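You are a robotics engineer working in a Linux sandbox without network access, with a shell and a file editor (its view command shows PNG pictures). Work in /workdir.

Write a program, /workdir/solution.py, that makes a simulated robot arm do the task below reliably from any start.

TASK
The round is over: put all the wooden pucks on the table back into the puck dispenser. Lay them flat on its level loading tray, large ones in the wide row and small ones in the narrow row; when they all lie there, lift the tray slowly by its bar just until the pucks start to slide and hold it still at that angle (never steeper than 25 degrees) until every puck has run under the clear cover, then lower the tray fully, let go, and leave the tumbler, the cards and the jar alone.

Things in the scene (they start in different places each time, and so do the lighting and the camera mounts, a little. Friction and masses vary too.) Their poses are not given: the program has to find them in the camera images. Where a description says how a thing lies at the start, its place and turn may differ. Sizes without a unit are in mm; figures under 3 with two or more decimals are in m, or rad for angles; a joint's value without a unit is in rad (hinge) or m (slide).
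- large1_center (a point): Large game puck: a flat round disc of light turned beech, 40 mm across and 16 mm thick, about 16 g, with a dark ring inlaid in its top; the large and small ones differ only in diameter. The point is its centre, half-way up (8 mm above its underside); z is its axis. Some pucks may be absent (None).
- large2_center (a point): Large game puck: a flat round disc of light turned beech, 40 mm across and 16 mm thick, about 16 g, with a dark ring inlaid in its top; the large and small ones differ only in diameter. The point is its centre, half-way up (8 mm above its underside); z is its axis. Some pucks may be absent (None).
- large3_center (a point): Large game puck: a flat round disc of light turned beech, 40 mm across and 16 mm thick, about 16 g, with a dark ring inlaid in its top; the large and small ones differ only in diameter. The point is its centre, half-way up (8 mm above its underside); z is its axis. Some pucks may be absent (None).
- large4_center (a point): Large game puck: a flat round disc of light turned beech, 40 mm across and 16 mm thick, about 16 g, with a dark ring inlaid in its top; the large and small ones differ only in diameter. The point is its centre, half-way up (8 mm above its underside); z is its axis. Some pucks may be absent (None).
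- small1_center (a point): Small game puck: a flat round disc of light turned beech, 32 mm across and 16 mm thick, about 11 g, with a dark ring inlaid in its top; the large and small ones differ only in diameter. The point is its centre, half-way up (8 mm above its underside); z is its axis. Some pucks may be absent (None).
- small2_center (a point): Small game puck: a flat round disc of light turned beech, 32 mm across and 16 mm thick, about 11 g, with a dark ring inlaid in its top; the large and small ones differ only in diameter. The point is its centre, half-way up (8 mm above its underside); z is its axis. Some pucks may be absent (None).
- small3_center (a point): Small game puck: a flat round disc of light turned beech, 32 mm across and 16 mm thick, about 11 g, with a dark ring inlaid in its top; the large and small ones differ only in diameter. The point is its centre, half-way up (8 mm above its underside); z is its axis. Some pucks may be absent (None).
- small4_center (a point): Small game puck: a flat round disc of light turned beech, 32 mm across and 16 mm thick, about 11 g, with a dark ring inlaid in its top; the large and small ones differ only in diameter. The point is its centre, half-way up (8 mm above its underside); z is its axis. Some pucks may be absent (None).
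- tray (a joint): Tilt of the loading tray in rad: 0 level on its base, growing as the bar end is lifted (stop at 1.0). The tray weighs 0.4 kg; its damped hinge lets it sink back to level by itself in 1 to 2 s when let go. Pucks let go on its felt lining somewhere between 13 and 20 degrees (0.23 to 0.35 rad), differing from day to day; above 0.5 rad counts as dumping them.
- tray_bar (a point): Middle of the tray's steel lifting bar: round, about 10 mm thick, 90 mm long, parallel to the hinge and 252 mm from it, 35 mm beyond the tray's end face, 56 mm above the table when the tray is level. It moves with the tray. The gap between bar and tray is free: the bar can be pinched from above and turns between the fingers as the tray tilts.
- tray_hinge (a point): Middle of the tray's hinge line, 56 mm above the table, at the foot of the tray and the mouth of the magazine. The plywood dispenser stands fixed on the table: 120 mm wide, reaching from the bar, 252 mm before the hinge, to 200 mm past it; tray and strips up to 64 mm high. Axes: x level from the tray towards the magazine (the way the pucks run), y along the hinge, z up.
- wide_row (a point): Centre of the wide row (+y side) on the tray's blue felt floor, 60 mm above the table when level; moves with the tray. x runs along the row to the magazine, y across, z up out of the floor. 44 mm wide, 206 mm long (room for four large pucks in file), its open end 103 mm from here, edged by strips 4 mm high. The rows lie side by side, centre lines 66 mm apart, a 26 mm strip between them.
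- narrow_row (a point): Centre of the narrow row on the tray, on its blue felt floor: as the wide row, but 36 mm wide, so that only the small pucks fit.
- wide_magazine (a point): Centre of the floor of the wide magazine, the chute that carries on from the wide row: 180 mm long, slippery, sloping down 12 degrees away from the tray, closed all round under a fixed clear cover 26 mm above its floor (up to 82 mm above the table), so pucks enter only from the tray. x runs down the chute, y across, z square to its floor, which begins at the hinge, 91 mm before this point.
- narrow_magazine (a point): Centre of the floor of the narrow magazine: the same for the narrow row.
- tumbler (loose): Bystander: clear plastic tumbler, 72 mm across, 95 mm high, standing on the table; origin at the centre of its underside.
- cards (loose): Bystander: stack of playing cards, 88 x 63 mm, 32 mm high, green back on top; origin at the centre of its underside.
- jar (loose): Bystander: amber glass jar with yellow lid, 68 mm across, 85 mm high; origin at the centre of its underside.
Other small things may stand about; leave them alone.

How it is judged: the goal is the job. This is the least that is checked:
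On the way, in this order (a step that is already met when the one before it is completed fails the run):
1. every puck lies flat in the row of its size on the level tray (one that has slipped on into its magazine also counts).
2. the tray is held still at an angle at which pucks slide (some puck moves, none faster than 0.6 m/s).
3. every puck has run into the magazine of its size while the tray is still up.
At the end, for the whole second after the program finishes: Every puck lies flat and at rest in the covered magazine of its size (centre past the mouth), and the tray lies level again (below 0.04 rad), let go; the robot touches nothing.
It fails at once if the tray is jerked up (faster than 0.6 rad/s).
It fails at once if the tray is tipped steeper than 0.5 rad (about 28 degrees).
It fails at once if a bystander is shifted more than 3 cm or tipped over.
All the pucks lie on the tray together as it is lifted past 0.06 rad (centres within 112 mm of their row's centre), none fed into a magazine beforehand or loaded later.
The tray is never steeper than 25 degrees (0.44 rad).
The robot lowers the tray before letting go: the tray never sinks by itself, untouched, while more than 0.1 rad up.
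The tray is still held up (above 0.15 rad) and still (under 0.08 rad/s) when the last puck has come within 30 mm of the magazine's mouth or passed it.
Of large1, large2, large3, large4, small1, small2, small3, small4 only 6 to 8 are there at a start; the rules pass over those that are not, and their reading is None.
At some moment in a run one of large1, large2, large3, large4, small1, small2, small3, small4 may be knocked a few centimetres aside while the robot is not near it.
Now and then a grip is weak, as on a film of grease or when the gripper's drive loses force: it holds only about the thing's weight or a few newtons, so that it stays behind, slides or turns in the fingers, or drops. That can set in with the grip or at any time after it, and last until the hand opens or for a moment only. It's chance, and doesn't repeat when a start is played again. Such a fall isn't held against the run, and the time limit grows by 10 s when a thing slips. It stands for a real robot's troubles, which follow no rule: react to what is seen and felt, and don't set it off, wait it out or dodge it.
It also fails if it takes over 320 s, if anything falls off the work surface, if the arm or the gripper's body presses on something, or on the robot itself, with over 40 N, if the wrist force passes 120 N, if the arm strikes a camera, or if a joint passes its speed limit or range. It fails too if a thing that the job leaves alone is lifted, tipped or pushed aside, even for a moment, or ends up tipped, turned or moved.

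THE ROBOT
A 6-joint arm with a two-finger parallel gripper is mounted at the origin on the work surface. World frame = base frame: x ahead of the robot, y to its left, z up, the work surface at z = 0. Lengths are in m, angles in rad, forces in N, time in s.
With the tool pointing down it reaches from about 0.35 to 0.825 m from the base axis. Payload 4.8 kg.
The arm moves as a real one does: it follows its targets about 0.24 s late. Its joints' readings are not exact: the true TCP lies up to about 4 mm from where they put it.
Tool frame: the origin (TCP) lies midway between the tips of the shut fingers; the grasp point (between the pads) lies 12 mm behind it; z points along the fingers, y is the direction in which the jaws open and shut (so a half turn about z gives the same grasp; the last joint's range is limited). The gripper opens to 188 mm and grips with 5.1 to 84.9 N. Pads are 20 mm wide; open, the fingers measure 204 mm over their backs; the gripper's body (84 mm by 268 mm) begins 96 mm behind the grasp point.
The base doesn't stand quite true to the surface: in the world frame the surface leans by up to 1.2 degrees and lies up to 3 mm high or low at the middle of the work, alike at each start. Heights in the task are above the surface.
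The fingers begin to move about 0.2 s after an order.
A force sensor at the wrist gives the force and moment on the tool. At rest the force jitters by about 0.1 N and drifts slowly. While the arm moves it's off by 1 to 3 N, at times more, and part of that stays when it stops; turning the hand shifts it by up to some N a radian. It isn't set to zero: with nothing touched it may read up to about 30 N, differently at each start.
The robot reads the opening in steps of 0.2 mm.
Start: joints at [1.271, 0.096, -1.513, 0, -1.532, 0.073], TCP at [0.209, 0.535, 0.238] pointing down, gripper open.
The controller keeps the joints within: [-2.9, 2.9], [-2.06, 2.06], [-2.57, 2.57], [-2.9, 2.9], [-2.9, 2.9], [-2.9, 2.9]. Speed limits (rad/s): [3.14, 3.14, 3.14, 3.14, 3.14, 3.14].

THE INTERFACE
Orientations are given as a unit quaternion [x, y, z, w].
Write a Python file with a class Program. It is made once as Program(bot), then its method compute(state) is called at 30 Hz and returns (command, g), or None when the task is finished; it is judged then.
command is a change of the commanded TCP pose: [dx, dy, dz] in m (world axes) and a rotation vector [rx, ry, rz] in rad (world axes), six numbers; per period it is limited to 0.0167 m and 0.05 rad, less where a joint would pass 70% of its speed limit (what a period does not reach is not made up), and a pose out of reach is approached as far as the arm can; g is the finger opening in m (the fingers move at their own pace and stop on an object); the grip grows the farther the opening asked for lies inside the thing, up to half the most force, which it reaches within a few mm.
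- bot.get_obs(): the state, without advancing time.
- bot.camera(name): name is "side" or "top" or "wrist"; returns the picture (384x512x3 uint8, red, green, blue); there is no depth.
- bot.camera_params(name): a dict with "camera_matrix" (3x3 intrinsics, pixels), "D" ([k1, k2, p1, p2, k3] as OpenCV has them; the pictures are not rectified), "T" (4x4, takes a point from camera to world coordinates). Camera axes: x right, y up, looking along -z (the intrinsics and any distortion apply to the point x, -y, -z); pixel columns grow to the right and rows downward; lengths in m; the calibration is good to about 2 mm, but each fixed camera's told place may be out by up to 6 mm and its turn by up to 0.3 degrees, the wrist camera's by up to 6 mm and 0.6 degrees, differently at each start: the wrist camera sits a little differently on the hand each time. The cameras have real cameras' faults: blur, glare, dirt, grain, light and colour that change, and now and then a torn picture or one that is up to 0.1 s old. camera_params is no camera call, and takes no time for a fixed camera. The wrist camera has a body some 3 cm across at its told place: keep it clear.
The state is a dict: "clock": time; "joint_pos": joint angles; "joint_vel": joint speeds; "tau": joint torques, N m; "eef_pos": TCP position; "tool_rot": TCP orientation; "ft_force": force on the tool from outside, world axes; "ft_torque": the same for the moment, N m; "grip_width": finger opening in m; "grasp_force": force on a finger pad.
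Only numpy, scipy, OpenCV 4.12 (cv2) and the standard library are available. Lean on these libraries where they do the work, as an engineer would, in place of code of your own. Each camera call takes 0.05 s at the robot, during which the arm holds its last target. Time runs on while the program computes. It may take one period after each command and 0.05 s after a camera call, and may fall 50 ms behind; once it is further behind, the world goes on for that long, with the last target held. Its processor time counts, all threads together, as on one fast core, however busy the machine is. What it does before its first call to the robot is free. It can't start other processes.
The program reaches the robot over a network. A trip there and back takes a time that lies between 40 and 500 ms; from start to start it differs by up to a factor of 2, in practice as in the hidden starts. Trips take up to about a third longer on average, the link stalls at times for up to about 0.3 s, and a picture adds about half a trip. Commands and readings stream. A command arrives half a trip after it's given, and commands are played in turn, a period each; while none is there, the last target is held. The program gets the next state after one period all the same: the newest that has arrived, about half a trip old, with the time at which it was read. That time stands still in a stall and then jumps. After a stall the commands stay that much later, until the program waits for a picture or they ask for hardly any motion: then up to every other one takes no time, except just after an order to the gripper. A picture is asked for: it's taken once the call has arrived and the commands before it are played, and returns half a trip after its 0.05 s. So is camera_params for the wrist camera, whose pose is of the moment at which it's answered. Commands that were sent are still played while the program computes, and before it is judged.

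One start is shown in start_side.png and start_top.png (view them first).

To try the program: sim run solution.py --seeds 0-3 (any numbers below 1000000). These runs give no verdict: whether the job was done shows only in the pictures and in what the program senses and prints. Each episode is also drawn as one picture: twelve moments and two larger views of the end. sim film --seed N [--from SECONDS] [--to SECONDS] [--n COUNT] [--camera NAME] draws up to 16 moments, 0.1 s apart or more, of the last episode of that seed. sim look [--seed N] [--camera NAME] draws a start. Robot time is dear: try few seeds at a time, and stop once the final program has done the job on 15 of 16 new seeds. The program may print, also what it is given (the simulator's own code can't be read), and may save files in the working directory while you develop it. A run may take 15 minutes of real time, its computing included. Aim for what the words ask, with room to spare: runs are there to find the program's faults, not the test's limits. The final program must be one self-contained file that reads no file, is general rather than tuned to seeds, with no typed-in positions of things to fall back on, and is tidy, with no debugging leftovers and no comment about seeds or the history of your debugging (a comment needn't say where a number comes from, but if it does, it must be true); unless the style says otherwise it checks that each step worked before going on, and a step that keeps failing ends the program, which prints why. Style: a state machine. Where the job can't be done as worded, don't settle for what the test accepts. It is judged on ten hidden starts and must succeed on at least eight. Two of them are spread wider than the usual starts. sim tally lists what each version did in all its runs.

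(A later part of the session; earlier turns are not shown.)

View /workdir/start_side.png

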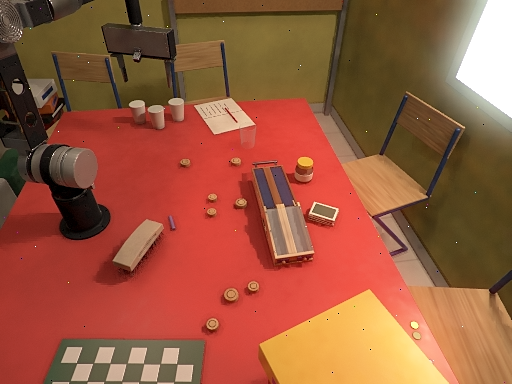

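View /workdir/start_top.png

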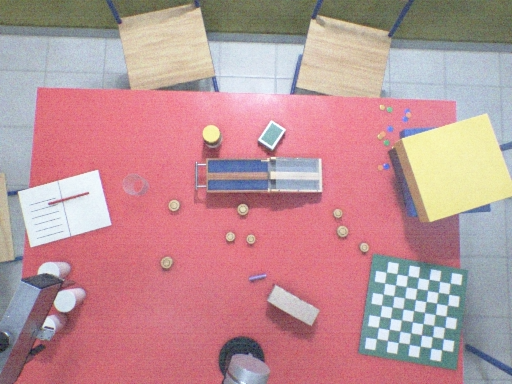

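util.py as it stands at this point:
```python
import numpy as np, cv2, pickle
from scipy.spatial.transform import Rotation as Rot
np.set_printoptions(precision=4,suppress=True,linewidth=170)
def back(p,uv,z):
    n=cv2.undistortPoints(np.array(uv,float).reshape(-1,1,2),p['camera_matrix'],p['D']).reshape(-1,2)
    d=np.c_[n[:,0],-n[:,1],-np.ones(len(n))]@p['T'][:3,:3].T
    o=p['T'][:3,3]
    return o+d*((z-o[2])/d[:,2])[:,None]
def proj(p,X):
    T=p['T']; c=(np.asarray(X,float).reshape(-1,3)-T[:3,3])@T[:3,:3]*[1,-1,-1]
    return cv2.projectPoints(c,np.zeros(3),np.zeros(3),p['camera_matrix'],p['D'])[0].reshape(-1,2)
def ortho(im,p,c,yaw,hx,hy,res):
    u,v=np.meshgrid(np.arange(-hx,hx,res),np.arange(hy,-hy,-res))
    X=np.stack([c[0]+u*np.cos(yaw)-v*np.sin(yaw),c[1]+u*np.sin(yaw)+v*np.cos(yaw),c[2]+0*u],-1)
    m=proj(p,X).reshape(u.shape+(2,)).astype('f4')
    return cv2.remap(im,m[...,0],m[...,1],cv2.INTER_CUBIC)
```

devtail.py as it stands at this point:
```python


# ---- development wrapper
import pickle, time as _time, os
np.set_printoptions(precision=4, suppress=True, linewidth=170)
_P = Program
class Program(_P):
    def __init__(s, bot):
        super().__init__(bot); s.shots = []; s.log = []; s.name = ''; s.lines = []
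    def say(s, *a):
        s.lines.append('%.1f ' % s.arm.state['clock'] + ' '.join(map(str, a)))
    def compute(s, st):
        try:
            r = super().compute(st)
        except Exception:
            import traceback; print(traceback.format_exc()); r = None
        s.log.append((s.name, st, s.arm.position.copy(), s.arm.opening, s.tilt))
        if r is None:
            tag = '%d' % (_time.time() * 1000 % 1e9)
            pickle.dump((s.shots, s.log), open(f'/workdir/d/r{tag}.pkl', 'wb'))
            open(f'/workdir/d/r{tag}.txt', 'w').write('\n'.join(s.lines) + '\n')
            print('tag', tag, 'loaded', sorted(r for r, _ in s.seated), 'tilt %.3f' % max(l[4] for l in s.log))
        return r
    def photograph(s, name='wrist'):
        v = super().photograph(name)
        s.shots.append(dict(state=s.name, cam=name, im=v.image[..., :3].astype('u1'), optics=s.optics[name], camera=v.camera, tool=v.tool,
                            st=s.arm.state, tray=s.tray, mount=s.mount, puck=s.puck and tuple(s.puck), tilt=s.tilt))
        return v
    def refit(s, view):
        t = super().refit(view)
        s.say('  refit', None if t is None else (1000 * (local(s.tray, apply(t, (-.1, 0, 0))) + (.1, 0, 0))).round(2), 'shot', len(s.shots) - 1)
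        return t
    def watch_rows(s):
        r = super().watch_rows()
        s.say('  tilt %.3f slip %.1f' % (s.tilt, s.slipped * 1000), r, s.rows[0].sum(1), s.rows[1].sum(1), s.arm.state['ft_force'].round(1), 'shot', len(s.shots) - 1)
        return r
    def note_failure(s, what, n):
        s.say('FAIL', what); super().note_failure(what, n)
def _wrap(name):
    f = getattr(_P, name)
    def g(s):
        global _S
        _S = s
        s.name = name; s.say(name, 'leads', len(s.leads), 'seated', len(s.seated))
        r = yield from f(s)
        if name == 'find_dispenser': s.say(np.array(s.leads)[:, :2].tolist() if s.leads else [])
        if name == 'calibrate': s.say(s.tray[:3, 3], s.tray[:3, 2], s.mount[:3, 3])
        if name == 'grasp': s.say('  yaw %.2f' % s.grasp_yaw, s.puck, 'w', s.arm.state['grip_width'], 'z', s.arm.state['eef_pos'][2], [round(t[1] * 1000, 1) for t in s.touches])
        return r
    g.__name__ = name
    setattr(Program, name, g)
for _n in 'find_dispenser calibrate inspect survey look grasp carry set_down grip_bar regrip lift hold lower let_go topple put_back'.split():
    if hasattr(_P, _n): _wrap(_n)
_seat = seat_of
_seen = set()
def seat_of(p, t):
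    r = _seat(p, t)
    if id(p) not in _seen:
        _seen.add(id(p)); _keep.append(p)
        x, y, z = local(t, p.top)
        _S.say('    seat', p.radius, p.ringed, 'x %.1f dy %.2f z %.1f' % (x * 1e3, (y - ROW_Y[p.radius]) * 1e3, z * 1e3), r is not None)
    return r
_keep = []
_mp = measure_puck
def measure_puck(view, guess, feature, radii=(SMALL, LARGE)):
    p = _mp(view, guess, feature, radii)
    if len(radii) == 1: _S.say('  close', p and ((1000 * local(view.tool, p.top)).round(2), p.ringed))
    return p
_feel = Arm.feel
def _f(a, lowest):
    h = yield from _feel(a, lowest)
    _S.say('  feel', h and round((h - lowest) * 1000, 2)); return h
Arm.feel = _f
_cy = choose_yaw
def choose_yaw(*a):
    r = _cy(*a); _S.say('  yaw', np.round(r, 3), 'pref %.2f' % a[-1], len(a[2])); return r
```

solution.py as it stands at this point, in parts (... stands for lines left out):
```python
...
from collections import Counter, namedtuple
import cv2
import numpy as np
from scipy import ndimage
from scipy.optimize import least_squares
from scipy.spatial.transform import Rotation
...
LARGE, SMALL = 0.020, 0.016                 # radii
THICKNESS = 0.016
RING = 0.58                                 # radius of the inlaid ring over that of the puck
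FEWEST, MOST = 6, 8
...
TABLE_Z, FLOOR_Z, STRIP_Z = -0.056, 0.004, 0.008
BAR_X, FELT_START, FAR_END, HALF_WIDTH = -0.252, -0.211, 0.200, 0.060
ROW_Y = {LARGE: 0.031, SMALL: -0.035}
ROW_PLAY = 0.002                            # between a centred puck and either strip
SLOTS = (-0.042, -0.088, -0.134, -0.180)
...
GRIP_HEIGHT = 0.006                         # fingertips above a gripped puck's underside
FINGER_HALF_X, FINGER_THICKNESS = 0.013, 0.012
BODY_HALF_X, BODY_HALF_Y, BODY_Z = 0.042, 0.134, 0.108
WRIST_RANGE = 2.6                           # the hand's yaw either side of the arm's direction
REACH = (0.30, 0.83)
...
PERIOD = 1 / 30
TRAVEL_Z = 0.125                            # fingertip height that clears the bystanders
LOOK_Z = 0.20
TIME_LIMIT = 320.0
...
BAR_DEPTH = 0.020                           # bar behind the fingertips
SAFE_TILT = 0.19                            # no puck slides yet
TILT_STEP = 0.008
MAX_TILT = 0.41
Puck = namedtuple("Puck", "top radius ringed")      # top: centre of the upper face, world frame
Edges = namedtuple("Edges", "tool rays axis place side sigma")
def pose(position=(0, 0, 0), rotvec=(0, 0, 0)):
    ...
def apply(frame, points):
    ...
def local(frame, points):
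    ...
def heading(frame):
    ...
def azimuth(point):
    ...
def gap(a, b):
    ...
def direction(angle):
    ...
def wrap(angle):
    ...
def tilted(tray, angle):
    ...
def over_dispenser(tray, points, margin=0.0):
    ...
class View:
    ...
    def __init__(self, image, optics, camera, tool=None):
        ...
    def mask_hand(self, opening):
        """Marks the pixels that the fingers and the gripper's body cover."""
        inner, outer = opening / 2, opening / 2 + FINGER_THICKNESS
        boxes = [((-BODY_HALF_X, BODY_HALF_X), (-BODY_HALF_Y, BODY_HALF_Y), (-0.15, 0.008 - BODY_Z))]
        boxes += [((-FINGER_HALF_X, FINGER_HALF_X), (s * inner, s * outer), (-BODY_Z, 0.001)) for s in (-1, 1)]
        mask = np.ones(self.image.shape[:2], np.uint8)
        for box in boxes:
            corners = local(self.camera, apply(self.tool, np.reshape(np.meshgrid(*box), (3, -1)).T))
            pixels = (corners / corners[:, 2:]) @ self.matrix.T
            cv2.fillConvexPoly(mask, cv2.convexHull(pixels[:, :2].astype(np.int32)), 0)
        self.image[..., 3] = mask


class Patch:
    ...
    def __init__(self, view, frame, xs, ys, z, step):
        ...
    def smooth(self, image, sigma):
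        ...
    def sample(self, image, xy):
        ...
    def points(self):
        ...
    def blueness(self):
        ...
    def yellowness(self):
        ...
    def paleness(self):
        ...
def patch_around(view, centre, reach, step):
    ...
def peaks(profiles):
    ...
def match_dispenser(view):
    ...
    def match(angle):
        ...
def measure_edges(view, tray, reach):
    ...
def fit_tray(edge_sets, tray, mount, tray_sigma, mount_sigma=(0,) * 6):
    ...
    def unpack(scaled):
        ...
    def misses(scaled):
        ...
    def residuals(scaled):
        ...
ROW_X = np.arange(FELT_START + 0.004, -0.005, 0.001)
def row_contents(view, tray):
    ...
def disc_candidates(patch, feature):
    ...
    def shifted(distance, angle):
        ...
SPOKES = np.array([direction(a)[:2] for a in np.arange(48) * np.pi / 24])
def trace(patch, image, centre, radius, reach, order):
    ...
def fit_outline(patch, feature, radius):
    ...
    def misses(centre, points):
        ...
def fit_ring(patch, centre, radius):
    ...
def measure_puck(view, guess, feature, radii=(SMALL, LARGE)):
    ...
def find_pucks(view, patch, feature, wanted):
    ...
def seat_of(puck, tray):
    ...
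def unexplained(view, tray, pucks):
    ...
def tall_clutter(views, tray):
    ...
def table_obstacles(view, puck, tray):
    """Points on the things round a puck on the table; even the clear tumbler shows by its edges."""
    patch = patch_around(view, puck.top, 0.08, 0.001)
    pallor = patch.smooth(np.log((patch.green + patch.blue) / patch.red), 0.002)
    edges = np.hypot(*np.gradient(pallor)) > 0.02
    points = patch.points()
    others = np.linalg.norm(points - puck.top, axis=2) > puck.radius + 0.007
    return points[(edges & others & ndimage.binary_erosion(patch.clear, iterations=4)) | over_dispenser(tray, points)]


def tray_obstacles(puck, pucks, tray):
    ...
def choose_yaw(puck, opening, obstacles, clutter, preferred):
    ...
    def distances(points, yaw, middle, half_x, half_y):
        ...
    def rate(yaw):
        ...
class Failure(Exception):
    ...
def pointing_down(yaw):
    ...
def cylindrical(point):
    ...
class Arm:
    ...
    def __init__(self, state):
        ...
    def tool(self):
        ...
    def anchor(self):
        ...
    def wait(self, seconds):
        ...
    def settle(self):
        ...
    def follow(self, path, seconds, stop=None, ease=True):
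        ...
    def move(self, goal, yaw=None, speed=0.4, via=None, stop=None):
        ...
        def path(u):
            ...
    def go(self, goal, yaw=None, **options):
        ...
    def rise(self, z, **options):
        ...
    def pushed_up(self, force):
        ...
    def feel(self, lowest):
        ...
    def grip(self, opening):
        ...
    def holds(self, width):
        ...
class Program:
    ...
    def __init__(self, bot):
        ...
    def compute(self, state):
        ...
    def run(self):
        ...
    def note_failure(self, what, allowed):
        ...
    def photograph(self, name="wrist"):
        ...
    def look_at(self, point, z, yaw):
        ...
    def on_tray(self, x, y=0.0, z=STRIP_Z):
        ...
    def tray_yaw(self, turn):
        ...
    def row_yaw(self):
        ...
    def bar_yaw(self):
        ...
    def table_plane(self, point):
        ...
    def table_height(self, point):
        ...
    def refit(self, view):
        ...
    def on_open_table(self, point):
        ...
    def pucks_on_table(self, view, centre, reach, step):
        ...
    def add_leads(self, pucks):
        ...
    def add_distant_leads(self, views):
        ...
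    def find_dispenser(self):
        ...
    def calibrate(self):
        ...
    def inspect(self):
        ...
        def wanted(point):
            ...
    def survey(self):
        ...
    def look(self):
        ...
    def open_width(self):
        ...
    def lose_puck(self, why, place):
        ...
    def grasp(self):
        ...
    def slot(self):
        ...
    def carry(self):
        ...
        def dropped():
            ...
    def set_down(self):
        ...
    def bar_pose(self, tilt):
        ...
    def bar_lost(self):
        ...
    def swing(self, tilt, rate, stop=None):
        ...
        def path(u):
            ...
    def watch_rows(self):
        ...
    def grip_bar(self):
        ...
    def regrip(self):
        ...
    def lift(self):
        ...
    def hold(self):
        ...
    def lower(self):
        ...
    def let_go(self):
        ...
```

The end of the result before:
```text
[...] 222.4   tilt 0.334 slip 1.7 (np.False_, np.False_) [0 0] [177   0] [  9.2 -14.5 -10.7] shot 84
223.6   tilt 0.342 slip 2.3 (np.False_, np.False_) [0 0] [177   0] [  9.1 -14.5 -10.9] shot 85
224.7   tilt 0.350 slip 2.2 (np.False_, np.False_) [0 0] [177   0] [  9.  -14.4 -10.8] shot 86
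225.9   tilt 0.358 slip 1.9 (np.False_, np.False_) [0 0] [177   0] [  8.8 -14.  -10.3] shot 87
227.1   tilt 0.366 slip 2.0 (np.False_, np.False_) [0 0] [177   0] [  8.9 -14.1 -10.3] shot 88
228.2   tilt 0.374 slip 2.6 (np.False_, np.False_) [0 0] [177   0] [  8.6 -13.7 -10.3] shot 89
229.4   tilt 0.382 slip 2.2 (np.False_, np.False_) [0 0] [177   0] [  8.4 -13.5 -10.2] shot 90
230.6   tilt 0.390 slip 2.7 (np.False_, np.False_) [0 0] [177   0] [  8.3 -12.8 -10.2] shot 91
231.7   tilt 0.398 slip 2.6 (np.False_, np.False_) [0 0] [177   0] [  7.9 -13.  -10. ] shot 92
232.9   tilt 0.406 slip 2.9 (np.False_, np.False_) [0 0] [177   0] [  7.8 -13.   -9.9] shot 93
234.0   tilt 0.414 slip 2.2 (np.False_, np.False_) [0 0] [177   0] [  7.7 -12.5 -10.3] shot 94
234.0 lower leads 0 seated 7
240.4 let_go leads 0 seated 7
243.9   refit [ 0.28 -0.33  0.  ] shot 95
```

```bash
cd /workdir; cat > show.py <<'E'
import sys,glob,os
from util import *
def load(tag=None):
    f=max(glob.glob('d/r*.pkl'),key=os.path.getmtime) if tag in (None,'last') else f'd/r{tag}.pkl'
    return pickle.load(open(f,'rb'))
def sheet(I,n=3,f='m.png'):
    I=list(I)
    while len(I)%n: I.append(I[0]*0)
    cv2.imwrite(f,np.vstack([np.hstack(I[i:i+n]) for i in range(0,len(I),n)]))
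if __name__=='__main__':
    S,L=load(sys.argv[1])
    sheet([cv2.putText(S[int(i)]['im'][...,::-1].copy(),i+' '+S[int(i)]['state'],(5,378),0,.6,(255,255,255)) for i in sys.argv[2:]])
E
python3 show.py last 7 8 12 15 31 43 53 55 57 59 61 63 94 95 48
```

View /workdir/m.png

View /workdir/pics/film_3_1.png

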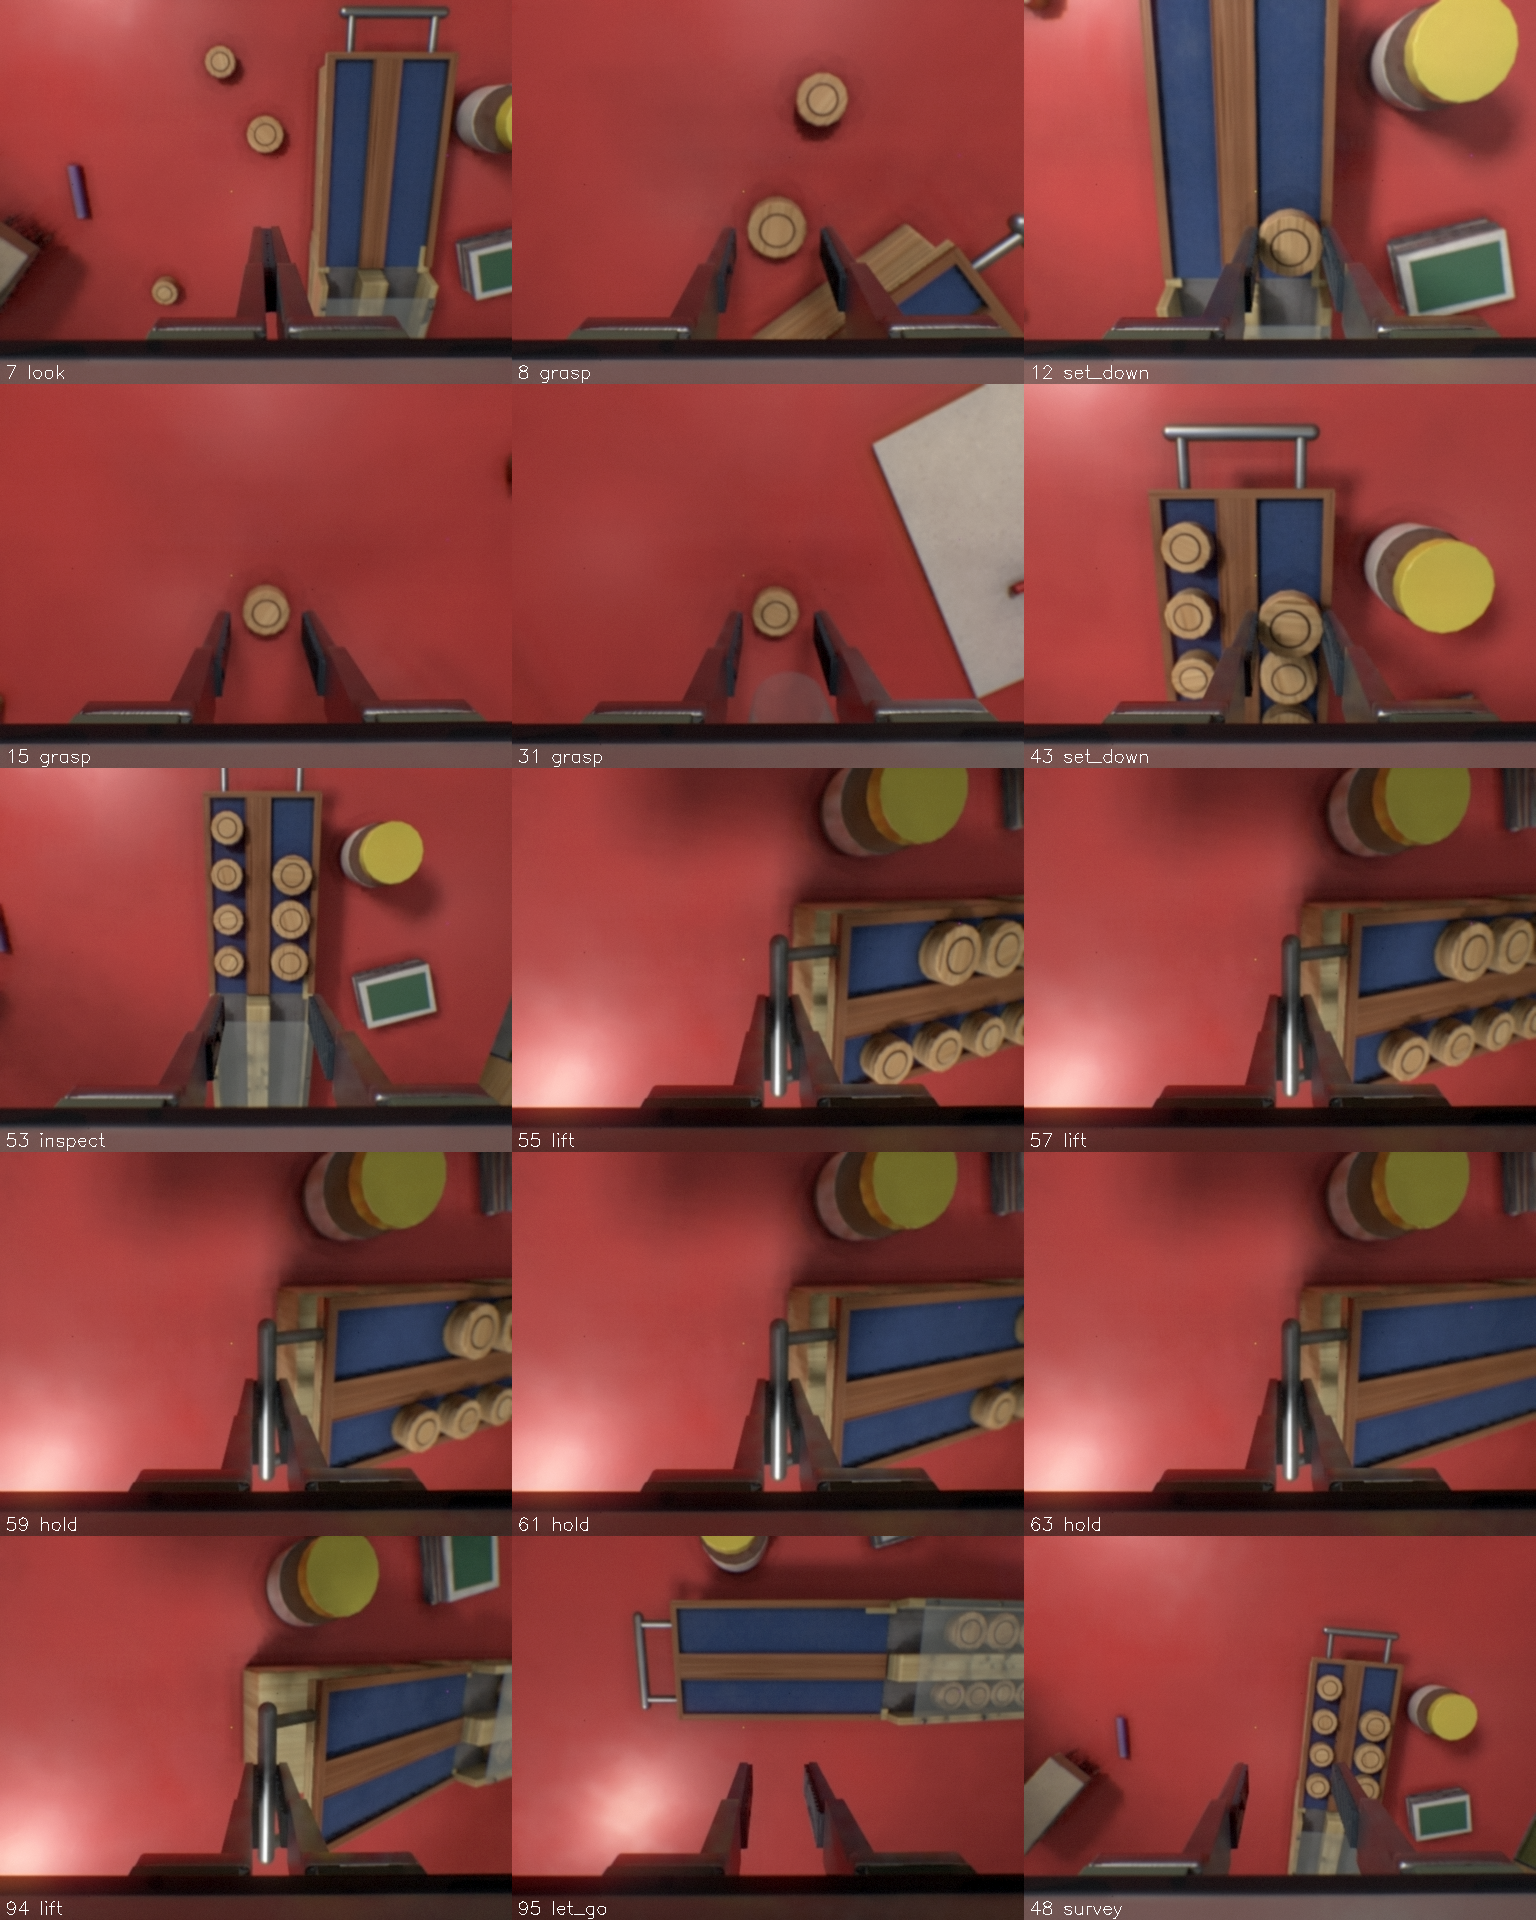

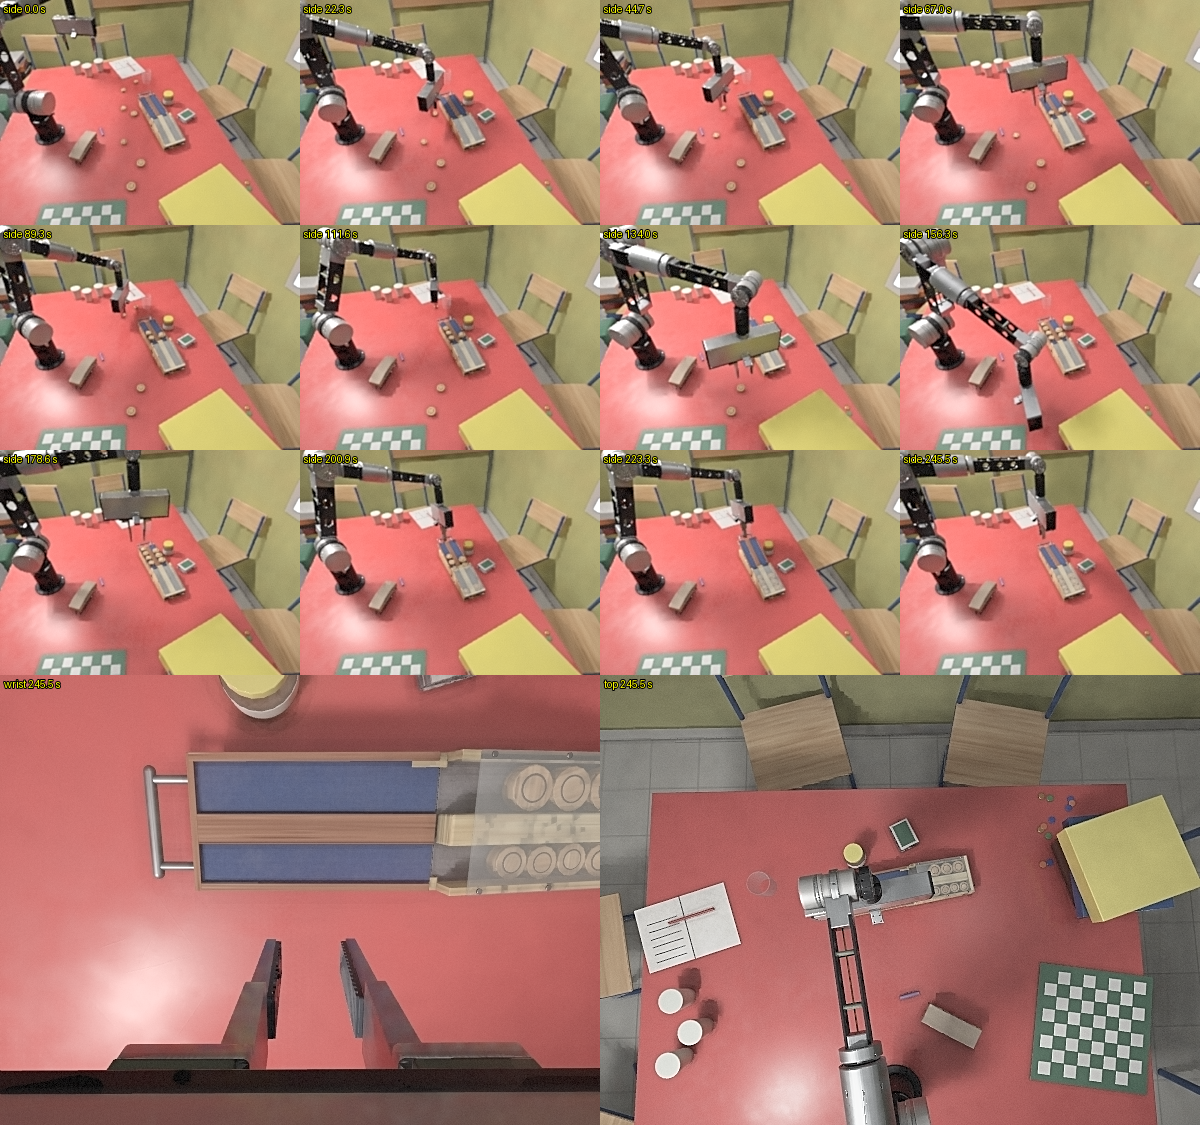

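```bash
cd /workdir; cat > ed.py <<'E'
s=open('/workdir/solution.py').read()
def rep(a,b):
    global s
    assert s.count(a)==1,(s.count(a),a)
    s=s.replace(a,b)
def between(a,b,new):
    global s
    assert s.count(a)==1,(s.count(a),a)
    i=s.index(a); j=s.index(b,i); s=s[:i]+new+s[j:]
def save(): open('/workdir/solution.py','w').write(s)
E
python3 - <<'E'
from ed import *
between('''        """Marks the pixels that''','''        mask = np.ones''','''        """Marks the pixels that the fingers, their carriages and the rail behind them cover."""
        boxes = [((-0.04, 0.011), (-BODY_HALF_Y, BODY_HALF_Y), (-0.16, -BODY_Z))]
        for inner, side in ((opening / 2, 1), (-opening / 2, -1)):
            boxes.append(((-FINGER_HALF_X, FINGER_HALF_X), (inner, inner + side * FINGER_THICKNESS), (-BODY_Z, 0.001)))
            boxes.append(((-0.016, 0.016), (inner, inner + side * 0.042), (-0.12, 0.004 - BODY_Z)))
''')
rep('''    others = np.linalg.norm(points - puck.top, axis=2) > puck.radius + 0.007
''','''    foot = puck.top + np.r_[patch.eye[:2] / patch.eye[2] * THICKNESS, 0]
    others = np.min([np.linalg.norm(points - c, axis=2) for c in (puck.top, foot)], axis=0) > puck.radius + 0.009
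''')
save()
E
cat > t3.py <<'E'
from show import *
from solution import *
def mk(s):
    v=View(s['im'],s['optics'],s['camera'],s['tool'])
    if s['cam']=='wrist': v.mask_hand(s['st']['grip_width'])
    return v
if __name__=='__main__':
  O=[]
  for tag in sys.argv[1:]:
    S,L=load(tag)
    for i,s in enumerate(S[:-1]):
        if s['state']=='look' and S[i+1]['state']=='grasp':
            v=mk(s); p=Puck(*S[i+1]['puck']); ob=table_obstacles(v,p,s['tray'])
            pt=patch_around(v,p.top,.08,.0005); im=np.dstack([pt.blue,pt.green,pt.red]).clip(0,255).astype('u1')
            for q in ((ob-p.top)[:,:2]/.0005+160).astype(int): im[min(q[1],319),min(q[0],319)]=(0,255,0)
            y,c=choose_yaw(p,2*p.radius+.012,ob,np.zeros((0,3)),heading(s['tool']))
            for sg in (1,-1):
                cv2.polylines(im,[(apply(pose(rotvec=(0,0,y)),[(a*.013,sg*(p.radius+.006+b*.012),0) for a,b in ((-1,0),(1,0),(1,1),(-1,1))])[:,:2]/.0005+160).astype('i4')],True,(255,255,255))
            O.append(cv2.putText(im,'%d %.0f'%(i,c*1000),(5,15),0,.5,(255,255,255)))
  sheet(O,6)
E
python3 t3.py last; python3 -c "
from t3 import *
S,L=load()
sheet([(S[i]['im'][...,::-1]*(1+0*mk(S[i]).image[...,3:])+(1-mk(S[i]).image[...,3:])*[0,60,0]).clip(0,255).astype('u1') for i in (7,43,57)],3,'m2.png')
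for i in (55,57,63,94):
  s=S[i];v=mk(s);g=tilted(s['tray'],s['tilt']-.01);t,_,n=fit_tray([measure_edges(v,g,.005)],g,s['mount'],(.002,.002,.005,.01,.03,.003));print(s['tilt'],n,Rot.from_matrix((np.linalg.inv(s['tray'])@t)[:3,:3]).as_rotvec(),local(s['tray'],t[:3,3]))
"
```

View /workdir/m.png

View /workdir/m2.png

```text
0.19 36 [-0.0077  0.1711  0.0015] [ 0.0004 -0.0001 -0.0007]
0.20600000000000002 43 [-0.0094  0.1877  0.0017] [-0.      0.0001 -0.0002]
0.20600000000000002 122 [-0.0113  0.1954  0.0002] [-0.0005 -0.0002 -0.0011]
0.4140000000000002 111 [-0.0006  0.3673 -0.0012] [0.0034 0.0003 0.0001]
```

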